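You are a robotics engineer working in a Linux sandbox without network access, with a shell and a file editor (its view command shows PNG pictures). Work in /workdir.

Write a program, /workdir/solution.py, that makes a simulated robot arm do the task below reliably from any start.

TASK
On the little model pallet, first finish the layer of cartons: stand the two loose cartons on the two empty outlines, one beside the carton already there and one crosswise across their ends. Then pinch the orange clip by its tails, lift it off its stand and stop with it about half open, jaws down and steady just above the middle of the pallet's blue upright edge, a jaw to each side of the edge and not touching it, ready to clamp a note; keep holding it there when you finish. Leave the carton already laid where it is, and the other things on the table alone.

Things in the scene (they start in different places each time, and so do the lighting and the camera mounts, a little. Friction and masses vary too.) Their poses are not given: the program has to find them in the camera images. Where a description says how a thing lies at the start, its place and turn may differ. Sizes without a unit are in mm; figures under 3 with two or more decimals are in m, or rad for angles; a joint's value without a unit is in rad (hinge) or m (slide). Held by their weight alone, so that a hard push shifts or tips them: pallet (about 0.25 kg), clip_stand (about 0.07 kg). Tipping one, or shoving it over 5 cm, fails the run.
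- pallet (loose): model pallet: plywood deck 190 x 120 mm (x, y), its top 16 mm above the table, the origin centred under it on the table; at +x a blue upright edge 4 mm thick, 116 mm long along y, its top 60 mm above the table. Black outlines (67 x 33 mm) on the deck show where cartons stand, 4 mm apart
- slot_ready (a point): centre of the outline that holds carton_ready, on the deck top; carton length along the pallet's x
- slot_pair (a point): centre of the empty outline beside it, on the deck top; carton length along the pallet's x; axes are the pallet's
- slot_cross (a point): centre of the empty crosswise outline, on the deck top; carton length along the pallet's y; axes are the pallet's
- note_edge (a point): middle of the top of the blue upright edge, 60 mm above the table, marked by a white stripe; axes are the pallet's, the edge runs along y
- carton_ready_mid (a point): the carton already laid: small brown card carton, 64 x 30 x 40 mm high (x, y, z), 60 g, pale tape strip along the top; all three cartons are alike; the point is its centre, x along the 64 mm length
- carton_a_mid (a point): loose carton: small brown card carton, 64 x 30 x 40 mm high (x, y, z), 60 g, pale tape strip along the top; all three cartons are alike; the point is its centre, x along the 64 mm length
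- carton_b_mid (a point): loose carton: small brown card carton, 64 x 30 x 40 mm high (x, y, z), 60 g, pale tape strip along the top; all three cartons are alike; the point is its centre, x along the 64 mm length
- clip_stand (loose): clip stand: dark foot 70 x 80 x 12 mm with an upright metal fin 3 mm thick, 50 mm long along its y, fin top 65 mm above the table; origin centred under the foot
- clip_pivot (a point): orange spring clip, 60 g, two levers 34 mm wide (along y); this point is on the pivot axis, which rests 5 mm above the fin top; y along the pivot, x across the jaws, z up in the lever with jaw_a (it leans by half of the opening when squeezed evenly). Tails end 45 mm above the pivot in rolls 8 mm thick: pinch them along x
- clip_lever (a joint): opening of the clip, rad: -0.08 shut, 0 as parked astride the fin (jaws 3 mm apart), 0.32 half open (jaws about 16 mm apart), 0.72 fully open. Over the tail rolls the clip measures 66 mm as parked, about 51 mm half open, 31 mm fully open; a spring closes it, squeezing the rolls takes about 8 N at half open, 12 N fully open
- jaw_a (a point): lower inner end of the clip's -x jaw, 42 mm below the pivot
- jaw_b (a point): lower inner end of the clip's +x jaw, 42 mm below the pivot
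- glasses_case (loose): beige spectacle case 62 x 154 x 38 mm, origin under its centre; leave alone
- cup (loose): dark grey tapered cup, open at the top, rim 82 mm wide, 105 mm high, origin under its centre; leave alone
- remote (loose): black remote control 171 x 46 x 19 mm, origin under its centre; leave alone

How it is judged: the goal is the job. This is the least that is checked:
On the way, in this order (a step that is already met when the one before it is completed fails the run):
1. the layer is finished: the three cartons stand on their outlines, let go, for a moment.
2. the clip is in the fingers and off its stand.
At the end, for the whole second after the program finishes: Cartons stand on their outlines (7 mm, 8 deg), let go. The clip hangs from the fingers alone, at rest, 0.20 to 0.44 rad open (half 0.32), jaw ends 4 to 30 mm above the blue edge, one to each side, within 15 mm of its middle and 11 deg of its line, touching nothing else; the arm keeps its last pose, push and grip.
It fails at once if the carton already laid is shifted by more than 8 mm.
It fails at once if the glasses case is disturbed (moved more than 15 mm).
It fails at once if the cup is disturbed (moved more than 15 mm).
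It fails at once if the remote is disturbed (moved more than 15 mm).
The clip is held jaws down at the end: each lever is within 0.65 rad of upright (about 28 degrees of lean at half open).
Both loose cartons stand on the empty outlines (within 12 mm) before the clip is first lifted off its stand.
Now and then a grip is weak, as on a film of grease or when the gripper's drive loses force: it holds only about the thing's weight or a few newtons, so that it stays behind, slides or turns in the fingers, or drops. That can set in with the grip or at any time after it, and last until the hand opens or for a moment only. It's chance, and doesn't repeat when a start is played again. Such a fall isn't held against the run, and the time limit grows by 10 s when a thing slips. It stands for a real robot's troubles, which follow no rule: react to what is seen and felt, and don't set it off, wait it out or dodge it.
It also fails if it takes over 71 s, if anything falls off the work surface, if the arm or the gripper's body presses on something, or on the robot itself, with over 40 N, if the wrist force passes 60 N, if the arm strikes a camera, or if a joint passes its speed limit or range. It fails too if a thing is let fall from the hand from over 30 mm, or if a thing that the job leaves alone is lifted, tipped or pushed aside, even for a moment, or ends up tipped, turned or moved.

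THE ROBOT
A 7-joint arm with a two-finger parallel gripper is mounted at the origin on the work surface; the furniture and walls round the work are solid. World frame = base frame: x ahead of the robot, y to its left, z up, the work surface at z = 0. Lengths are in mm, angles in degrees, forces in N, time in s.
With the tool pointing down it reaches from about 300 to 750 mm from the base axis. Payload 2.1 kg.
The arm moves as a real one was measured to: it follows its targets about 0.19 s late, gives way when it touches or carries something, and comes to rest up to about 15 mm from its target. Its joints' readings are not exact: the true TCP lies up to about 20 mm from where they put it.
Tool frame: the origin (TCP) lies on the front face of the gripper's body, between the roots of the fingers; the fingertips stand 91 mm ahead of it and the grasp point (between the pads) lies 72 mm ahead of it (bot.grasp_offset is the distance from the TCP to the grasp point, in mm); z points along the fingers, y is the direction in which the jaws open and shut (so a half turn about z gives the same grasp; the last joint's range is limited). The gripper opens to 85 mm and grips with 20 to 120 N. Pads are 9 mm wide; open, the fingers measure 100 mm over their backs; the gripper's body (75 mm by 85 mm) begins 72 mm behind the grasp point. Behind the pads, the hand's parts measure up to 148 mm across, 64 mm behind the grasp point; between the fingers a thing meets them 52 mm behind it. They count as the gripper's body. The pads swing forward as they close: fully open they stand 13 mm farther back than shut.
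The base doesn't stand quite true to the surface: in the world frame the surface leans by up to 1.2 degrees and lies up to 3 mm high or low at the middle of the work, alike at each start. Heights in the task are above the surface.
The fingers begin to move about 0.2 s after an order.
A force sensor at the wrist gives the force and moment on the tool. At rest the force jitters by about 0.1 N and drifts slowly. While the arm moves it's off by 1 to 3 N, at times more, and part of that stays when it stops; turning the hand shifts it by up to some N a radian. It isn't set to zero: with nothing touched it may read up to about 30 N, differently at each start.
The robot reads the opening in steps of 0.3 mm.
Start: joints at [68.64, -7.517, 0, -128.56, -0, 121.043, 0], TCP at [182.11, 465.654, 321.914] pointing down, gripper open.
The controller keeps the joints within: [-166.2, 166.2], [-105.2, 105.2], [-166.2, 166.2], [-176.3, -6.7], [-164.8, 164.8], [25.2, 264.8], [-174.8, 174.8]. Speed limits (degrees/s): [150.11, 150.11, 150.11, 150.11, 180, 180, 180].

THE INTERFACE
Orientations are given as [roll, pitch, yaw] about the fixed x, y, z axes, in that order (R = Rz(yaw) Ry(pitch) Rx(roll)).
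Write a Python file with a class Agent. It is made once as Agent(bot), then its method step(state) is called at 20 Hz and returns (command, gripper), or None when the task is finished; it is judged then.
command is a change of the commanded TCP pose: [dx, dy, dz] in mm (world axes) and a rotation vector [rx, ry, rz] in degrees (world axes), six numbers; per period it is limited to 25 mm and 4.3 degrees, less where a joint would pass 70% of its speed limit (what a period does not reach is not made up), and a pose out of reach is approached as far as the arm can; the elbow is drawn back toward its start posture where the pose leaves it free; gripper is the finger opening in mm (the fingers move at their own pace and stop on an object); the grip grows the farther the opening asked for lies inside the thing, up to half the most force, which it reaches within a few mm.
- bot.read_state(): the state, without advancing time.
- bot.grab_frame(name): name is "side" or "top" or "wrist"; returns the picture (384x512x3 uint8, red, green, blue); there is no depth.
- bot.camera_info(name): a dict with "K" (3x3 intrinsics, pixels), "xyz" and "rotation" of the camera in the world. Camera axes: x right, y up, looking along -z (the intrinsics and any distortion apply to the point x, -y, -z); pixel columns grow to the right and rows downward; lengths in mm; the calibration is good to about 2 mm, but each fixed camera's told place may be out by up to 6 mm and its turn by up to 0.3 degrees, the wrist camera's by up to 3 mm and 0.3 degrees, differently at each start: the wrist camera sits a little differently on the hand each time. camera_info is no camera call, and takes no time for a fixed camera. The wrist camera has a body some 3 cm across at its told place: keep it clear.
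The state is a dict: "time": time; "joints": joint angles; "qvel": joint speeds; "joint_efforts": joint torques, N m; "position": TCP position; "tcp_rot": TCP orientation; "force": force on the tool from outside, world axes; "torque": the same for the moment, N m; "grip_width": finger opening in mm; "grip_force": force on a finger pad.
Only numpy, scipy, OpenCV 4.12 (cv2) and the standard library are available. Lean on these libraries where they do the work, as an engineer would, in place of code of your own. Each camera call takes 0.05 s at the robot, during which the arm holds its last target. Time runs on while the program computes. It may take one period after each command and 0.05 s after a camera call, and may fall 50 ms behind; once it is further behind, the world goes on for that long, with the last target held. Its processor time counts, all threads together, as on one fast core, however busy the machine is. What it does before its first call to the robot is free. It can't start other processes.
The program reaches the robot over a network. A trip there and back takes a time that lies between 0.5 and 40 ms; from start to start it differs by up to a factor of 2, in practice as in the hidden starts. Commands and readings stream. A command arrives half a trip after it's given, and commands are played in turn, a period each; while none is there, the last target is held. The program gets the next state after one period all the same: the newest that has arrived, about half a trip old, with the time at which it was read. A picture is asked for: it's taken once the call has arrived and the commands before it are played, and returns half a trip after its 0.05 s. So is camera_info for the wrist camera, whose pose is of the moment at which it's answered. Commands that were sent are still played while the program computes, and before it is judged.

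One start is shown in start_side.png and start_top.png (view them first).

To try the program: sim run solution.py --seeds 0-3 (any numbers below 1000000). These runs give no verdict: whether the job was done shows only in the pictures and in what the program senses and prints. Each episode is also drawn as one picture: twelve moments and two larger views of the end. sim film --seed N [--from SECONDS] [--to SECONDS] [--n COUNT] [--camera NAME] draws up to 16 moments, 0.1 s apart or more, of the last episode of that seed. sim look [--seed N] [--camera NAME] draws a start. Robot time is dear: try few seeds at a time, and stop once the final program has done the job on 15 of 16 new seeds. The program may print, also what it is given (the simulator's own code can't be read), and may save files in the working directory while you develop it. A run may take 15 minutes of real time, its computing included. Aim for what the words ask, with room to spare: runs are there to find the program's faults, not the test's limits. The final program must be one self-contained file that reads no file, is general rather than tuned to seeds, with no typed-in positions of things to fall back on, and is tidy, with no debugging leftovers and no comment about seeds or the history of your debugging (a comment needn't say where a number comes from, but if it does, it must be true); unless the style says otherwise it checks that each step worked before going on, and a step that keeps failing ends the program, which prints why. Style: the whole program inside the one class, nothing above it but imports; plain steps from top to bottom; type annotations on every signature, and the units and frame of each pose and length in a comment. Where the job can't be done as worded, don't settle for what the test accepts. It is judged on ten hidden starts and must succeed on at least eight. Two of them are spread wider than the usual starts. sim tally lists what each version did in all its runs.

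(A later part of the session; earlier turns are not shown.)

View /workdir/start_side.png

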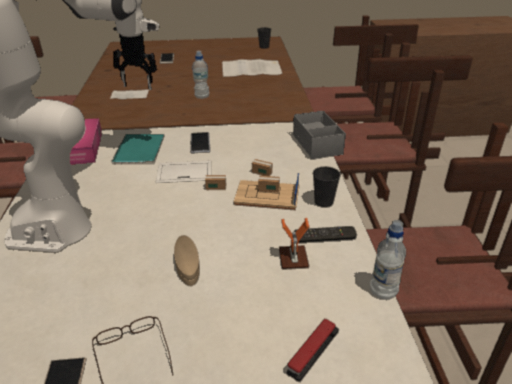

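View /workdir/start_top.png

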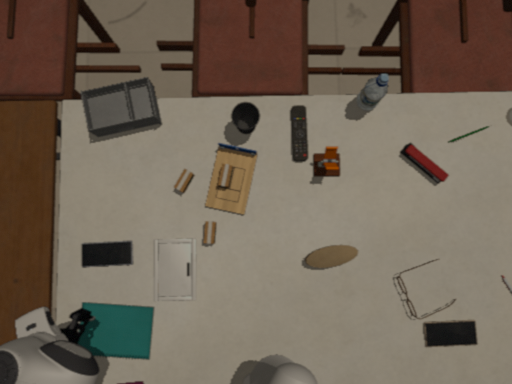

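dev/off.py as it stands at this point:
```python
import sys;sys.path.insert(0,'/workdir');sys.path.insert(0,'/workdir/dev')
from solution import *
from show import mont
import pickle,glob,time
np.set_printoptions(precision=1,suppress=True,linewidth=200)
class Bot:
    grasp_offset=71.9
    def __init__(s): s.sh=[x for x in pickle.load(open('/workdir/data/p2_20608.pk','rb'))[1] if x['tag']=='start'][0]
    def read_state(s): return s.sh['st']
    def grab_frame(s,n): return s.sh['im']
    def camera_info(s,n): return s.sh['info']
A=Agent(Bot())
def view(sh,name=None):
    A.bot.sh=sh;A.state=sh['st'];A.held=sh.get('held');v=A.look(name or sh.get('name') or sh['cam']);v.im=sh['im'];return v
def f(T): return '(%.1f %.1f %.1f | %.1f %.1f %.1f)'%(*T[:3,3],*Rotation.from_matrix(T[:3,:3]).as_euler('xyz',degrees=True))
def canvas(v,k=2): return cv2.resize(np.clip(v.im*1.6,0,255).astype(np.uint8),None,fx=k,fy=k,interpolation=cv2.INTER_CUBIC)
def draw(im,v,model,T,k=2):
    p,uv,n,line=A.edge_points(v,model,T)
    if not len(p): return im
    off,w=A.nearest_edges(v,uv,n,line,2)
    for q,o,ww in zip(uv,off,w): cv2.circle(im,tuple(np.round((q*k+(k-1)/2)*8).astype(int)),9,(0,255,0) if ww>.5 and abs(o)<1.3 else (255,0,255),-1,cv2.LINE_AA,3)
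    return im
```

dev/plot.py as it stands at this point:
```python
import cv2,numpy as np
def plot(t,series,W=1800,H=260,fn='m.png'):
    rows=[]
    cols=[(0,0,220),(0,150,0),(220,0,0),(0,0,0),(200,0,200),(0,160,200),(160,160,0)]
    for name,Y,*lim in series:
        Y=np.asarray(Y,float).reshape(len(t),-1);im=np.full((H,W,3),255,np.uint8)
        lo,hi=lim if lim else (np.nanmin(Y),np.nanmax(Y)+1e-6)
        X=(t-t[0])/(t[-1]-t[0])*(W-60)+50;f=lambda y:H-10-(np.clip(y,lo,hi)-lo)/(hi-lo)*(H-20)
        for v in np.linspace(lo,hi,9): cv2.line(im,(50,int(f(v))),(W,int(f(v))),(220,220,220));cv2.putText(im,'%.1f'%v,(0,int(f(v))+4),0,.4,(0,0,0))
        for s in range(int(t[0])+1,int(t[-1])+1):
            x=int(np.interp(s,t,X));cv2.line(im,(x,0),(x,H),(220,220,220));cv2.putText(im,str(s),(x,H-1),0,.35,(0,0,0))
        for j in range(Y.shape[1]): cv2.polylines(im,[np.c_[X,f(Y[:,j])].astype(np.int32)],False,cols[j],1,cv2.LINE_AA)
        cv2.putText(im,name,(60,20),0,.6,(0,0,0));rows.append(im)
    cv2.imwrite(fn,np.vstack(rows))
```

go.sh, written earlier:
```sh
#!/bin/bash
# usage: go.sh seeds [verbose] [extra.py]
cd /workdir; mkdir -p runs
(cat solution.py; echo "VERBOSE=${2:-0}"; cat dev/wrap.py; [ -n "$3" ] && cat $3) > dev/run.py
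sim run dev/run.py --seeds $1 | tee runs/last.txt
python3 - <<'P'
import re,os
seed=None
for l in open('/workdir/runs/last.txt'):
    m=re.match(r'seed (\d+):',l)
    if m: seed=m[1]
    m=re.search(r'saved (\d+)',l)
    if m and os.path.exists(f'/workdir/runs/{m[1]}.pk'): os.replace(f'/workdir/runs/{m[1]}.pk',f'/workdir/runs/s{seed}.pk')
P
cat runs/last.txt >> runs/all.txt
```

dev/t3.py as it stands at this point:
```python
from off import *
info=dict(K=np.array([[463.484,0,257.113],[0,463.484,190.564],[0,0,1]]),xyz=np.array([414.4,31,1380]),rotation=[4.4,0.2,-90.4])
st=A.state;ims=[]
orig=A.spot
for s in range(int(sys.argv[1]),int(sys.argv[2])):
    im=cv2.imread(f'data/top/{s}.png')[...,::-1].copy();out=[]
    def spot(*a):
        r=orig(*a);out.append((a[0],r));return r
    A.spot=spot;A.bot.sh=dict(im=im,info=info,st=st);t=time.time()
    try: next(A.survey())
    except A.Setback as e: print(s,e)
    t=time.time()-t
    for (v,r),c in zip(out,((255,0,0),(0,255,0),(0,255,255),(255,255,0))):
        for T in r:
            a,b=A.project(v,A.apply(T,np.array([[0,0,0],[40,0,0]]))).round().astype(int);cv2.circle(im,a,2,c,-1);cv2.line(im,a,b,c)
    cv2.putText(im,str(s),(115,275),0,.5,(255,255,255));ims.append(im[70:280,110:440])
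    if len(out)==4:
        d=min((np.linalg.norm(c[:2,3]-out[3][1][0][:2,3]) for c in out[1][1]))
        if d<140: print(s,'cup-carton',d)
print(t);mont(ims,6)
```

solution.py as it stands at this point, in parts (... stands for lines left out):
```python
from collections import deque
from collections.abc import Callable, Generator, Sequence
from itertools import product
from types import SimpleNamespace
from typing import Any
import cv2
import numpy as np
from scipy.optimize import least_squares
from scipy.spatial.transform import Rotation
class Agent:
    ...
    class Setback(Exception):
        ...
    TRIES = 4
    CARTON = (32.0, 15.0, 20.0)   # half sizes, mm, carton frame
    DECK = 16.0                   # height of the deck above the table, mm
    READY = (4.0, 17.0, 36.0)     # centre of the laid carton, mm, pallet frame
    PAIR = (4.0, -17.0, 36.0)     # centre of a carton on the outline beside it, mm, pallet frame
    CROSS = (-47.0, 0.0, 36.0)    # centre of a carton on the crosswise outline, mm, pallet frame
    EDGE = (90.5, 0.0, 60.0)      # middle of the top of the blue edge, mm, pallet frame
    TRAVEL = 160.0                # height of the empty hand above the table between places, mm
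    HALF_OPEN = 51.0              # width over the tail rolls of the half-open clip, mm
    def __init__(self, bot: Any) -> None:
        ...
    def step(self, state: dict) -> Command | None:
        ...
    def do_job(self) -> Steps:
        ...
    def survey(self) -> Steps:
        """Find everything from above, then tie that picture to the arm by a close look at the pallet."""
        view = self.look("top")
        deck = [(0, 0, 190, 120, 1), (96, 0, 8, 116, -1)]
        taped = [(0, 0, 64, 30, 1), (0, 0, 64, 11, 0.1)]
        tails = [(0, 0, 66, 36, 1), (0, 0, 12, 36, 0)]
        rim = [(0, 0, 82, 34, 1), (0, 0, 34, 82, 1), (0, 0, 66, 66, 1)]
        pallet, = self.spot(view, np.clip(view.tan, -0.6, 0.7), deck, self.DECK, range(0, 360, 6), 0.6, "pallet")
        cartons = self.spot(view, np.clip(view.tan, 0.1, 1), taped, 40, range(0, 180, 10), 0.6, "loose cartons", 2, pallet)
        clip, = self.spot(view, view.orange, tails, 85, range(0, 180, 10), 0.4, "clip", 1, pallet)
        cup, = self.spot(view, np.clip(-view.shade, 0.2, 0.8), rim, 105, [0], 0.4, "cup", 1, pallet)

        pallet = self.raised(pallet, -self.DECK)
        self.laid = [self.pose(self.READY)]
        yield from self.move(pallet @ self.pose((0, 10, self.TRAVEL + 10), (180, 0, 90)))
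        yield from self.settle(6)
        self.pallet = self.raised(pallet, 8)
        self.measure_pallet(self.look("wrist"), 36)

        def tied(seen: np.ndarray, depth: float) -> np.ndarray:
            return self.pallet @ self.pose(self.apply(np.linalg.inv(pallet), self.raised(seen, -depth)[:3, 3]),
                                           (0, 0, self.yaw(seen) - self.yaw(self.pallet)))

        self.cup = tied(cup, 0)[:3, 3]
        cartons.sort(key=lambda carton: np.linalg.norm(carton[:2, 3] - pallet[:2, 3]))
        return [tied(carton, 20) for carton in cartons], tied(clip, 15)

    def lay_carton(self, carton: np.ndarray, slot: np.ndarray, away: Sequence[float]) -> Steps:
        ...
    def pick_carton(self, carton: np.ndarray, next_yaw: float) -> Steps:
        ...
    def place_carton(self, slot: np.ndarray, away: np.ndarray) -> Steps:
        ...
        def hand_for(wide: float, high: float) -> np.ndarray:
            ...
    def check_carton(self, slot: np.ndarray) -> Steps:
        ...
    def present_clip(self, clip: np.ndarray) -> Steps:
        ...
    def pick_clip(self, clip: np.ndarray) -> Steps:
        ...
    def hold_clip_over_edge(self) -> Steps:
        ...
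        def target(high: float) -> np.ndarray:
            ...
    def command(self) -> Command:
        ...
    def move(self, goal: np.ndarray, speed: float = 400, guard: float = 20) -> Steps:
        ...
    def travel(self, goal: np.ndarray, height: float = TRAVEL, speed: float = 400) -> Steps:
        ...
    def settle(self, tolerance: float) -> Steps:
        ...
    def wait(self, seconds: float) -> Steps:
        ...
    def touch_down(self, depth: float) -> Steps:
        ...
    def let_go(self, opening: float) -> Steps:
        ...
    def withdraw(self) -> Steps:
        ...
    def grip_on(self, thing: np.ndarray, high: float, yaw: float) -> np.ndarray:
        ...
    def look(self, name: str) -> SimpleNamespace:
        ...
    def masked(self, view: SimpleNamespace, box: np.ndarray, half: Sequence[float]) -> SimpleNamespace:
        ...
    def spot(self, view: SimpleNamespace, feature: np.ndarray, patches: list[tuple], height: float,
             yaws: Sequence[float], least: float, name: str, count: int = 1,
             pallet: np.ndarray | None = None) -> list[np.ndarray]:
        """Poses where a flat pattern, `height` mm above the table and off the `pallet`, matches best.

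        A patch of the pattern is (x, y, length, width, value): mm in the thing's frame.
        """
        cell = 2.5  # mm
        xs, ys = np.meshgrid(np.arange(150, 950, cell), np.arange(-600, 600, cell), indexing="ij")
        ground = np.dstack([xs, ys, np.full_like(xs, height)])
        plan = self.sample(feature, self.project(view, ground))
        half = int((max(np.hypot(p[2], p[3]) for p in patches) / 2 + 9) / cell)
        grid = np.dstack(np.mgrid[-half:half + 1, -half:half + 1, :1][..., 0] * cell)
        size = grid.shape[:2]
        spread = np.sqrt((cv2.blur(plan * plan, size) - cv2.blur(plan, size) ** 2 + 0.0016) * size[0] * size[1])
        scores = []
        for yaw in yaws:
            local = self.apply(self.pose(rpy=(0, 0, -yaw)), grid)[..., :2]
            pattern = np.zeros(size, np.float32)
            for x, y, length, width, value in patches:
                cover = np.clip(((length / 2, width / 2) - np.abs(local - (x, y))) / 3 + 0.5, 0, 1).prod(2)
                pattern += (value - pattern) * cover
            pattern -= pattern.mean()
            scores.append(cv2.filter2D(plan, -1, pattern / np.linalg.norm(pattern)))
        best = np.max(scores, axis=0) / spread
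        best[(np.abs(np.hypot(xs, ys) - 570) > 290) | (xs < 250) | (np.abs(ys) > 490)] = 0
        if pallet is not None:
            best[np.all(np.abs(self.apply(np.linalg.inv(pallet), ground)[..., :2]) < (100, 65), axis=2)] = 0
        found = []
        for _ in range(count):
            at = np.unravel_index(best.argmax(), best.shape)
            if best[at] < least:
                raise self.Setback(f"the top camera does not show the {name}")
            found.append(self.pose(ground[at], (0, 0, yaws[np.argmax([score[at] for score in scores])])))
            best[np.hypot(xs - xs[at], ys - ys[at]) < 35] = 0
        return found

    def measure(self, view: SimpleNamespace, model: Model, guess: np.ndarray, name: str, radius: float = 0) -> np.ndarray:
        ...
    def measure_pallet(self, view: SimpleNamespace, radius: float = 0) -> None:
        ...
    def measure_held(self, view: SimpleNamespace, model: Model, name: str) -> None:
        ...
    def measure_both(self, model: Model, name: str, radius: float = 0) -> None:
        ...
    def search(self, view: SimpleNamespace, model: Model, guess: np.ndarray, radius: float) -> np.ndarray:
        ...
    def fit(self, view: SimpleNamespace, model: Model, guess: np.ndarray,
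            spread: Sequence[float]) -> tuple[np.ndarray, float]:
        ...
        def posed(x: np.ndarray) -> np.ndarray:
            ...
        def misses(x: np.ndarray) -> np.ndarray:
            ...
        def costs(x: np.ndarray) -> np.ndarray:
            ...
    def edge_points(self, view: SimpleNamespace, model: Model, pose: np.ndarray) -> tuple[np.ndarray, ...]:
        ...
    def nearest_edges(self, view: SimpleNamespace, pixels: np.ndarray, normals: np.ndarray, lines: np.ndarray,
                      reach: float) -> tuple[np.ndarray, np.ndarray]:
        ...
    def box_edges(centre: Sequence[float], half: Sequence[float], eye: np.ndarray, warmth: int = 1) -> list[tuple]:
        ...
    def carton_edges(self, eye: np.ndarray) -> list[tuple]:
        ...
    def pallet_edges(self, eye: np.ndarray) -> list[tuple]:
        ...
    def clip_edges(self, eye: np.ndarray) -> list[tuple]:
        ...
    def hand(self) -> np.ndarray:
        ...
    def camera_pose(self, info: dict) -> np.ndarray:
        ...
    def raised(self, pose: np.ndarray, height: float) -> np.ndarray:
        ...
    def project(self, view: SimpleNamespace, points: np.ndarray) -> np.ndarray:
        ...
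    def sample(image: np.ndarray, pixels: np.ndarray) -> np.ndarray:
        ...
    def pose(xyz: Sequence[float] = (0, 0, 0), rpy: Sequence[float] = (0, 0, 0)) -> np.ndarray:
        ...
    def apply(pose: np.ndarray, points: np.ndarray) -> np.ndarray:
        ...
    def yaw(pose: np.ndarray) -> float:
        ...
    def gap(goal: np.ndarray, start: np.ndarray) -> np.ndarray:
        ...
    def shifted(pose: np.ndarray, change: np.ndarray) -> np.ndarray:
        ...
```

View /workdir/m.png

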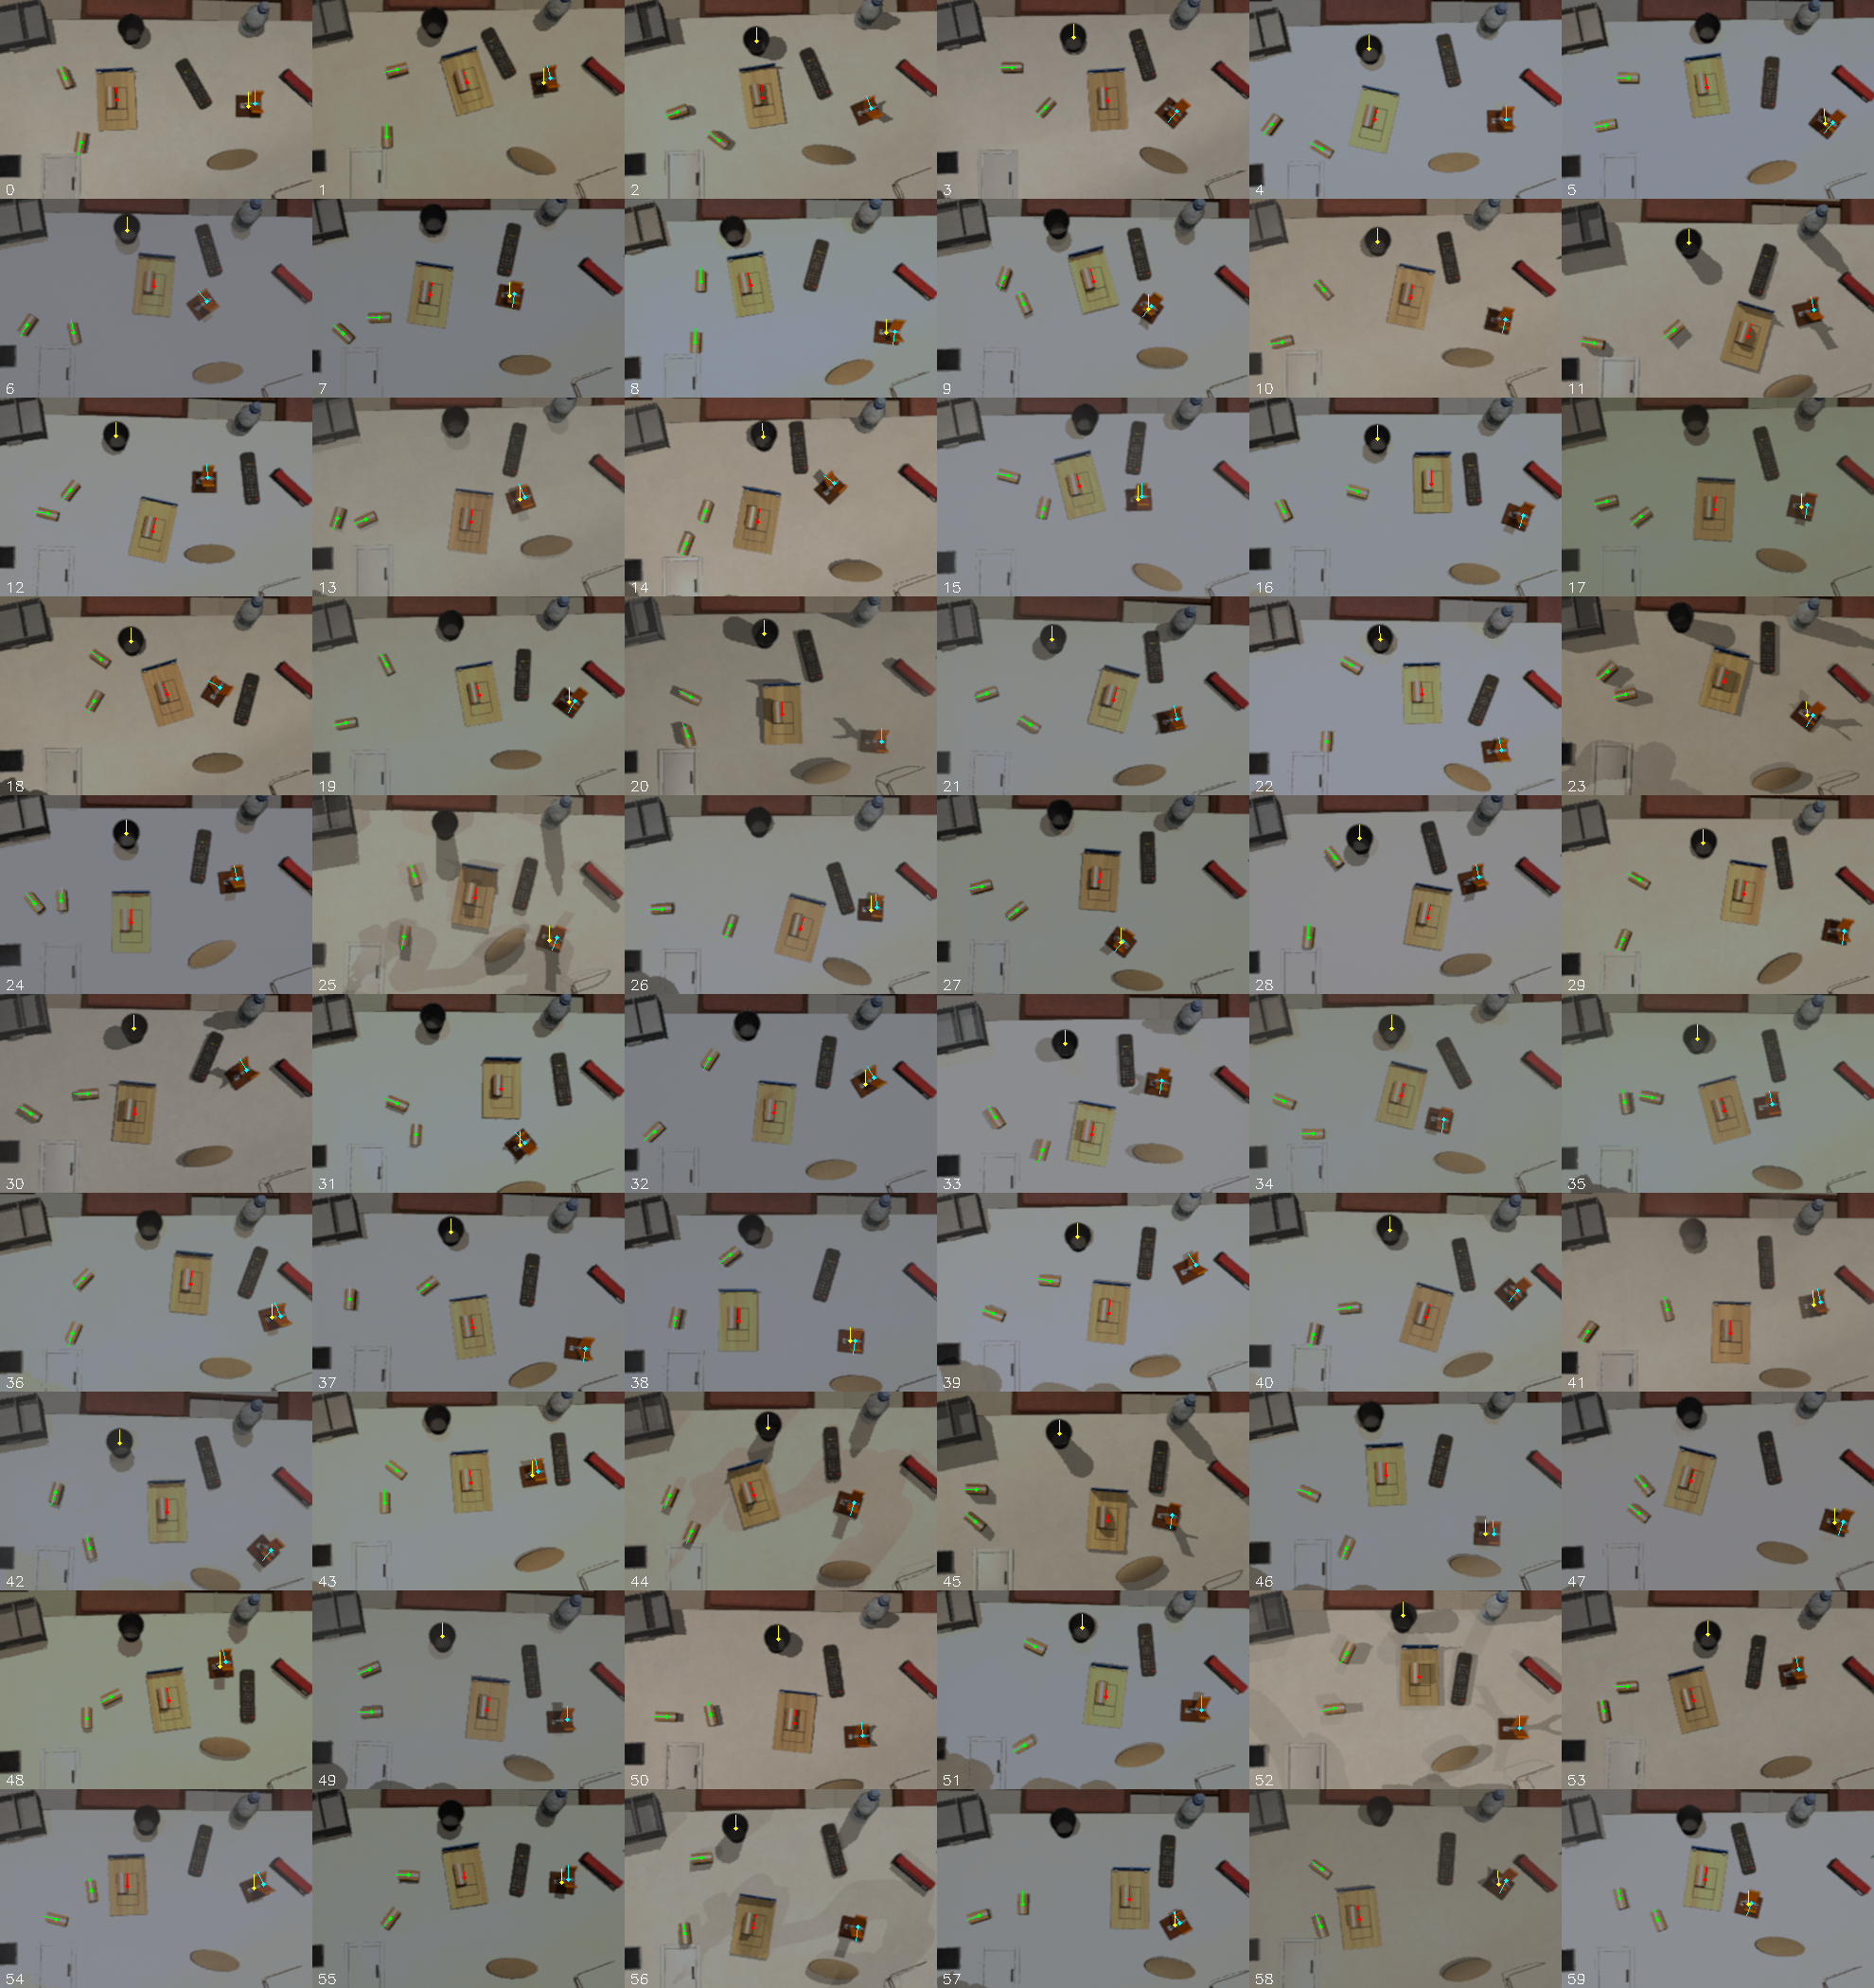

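```bash
cd /workdir; python3 - <<'E'
s=open('/workdir/solution.py').read()
s=s.replace("np.clip(-view.shade, 0.2, 0.8)","np.clip(-view.shade - 2 * np.maximum(view.warm - 0.35, 0), 0.15, 0.6)")
s=s.replace("np.arange(150, 950, cell), np.arange(-600, 600, cell)","np.arange(200, 920, cell), np.arange(-540, 540, cell)")
s=s.replace("best[(np.abs(np.hypot(xs, ys) - 570) > 290) | (xs < 250) | (np.abs(ys) > 490)] = 0","best[(np.hypot(xs, ys) > 880) | (xs < 260) | (np.abs(ys) > 490)] = 0")
s=s.replace("            found.append(self.pose(ground[at]","            self.dbg=best[at];found.append(self.pose(ground[at]") if 0 else s
open('/workdir/solution.py','w').write(s)
E
sed -i "s/        if d<140: print(s,'cup-carton',d)/        if d<140 or out[3][1][0][0,3]<700: print(s,'cup-carton',d,out[3][1][0][:3,3])/" dev/t3.py; python3 dev/t3.py 0 60; dev/go.sh 0 1
```

```text
18 cup-carton 105.38619454178996 [720.   57.5 105. ]
22 cup-carton 113.05419054595014 [725.   57.5 105. ]
28 cup-carton 93.97473064606251 [725. 120. 105.]
38 cup-carton 97.24325169388362 [747.5  70.  105. ]
56 cup-carton 134.00093283257397 [740. 120. 105.]
0.4918506145477295
seed 0: ran (42.47 s, 0.9 s of it while the program computed)
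  peaks (forces smoothed over 0.04 s; joint_speed as a share of its limit): {'wrist_N': 11.91, 'joint_speed': 0.47}
  printed:
      3.0 #1 pallet 0.96 (591.6 118.4 10.3 | -0.3 -1.8 2.6)
      4.3 #2 carton 0.93 (658.4 276.0 30.2 | -0.9 -1.5 22.4)
      5.4 #3 carton 1.00 (656.4 277.8 31.0 | -1.0 -1.3 22.5)
      7.6 #4 carton 1.00 inhand (1.2 -1.3 5.8 | 179.9 0.6 90.0)
      9.7 #5 carton 0.94 inhand (1.0 -1.3 5.3 | -180.0 0.9 90.2) onpal (4.6 -22.2 94.1 | -0.2 0.2 0.6)
      9.7 #5 pallet 0.98 (590.9 116.3 10.4 | -0.5 -2.6 2.5)
     12.0 #6 carton 0.79 inhand (0.9 -1.3 5.2 | 179.9 1.2 90.3) onpal (2.0 -17.7 43.4 | 0.1 -0.0 0.1)
     12.0 #6 pallet 0.97 (590.1 117.4 10.2 | -0.4 -2.7 2.5)
     15.6 #7 pallet 0.98 (589.3 116.0 8.5 | -0.7 -2.2 2.5)
     15.6 #7 carton 0.82 (593.4 99.1 43.5 | -1.5 -1.8 1.9) onpal (4.8 -17.4 34.6 | -0.8 0.5 -0.6)
     17.4 #8 carton 1.00 (458.6 227.1 28.0 | 0.2 1.7 170.4)
     18.7 #9 carton 1.00 (455.7 229.0 29.8 | 0.1 1.2 170.9)
     20.9 #10 carton 1.00 inhand (0.7 -1.4 6.7 | 179.8 0.0 -90.2)
     23.4 #11 carton 0.92 inhand (0.8 -1.3 7.0 | -179.9 0.2 90.0) onpal (-52.5 -2.2 94.3 | 0.6 -0.8 -89.8)
     23.4 #11 pallet 1.00 (596.4 116.6 12.2 | -0.6 -2.6 2.5)
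     25.3 #12 carton 0.90 inhand (0.5 -1.3 6.4 | -179.7 -0.5 89.6) onpal (-49.3 -0.6 43.3 | 0.1 0.1 -90.0)
     25.3 #12 pallet 1.00 (595.8 117.3 12.8 | -0.5 -3.4 2.7)
     28.9 #13 pallet 0.97 (594.1 115.7 9.0 | -0.2 -1.5 2.7)
     28.9 #13 carton 0.89 (545.7 113.6 44.3 | -0.6 -0.5 -88.1) onpal (-47.5 0.0 36.5 | -2.1 -0.4 -90.7)
     32.1 #14 clip_e 1.00 (568.9 -306.3 78.2 | -0.0 -0.5 -2.5)
     33.1 #15 clip_e 1.00 (567.8 -307.1 78.3 | 0.6 -0.5 -2.5)
     35.4 #16 clip_e 0.98 inhand (-1.0 -1.1 47.1 | -177.8 0.1 89.9)
     38.8 #17 clip_e 0.98 inhand (-1.0 -1.1 47.8 | -178.8 0.1 89.7) onpal (89.8 -1.9 131.6 | -0.6 -0.4 0.3)
     38.8 #17 pallet 0.98 (592.2 114.6 7.8 | -0.6 -1.2 2.6)
     41.0 #18 clip_e 0.98 inhand (-0.8 -1.1 48.2 | -178.7 0.1 89.7) onpal (89.8 -0.7 117.1 | -0.3 0.1 -0.5)
     41.0 #18 pallet 0.96 (591.8 115.5 7.6 | -0.7 -0.9 2.6)
    Done: the layer is finished and the clip is held over the blue edge.
    saved 41453
seed 0 drawn, picture: /workdir/pics/film_7_0.png
1 run
```

View /workdir/pics/film_7_0.png

```bash
cd /workdir; cat > dev/rv.py <<'E'
from off import *
from plot import plot
log,shots,fits=pickle.load(open(f'runs/s{sys.argv[1]}.pk','rb'))
ks=eval(sys.argv[2]) if len(sys.argv)>2 else range(1,len(shots));ims=[]
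for k in ks:
    sh=shots[k];v=view(sh);im=canvas(v)
    for ft in fits:
        if ft['k']==k and hasattr(A,ft['model']):
            v.free=np.unpackbits(ft['free']).reshape(384,512);A.held=np.eye(4) if ft['held'] else None
            try: draw(im,v,getattr(A,ft['model']),ft['pose'])
            except Exception as e: print(e)
    cv2.drawContours(im,cv2.findContours(cv2.resize(v.free,None,fx=2,fy=2),cv2.RETR_LIST,cv2.CHAIN_APPROX_SIMPLE)[0],-1,(0,120,255))
    im=im[170:690,230:830].copy() if len(sys.argv)<4 and sh['name']=='wrist' else cv2.resize(im,(600,520),interpolation=cv2.INTER_AREA)
    cv2.putText(im,'#%d %.1f'%(k,sh['st']['time']),(5,25),0,.8,(255,255,0),2);ims.append(im)
mont(ims,4 if len(ims)>9 else 3,'m2.png')
t=np.array([l[0]['time'] for l in log]);E=[]
for l in log: A.state=l[0];E.append(A.gap(l[2],A.hand()))
E=np.array(E);F=np.array([l[0]['force'] for l in log])
plot(t,[('z',[l[1][2,3] for l in log]),('err',E[:,:3],-6,6),('rot',E[:,3:],-2,2),('force',F-F[0],-8,16),('grip w, cmd, force',[(l[0]['grip_width'],l[3],l[0]['grip_force']) for l in log],0,88)],W=2000)
E
python3 dev/rv.py 0 "[1,3,4,5,6,7,11,12,13,15,16,18]"
```

View /workdir/m2.png

View /workdir/m.png

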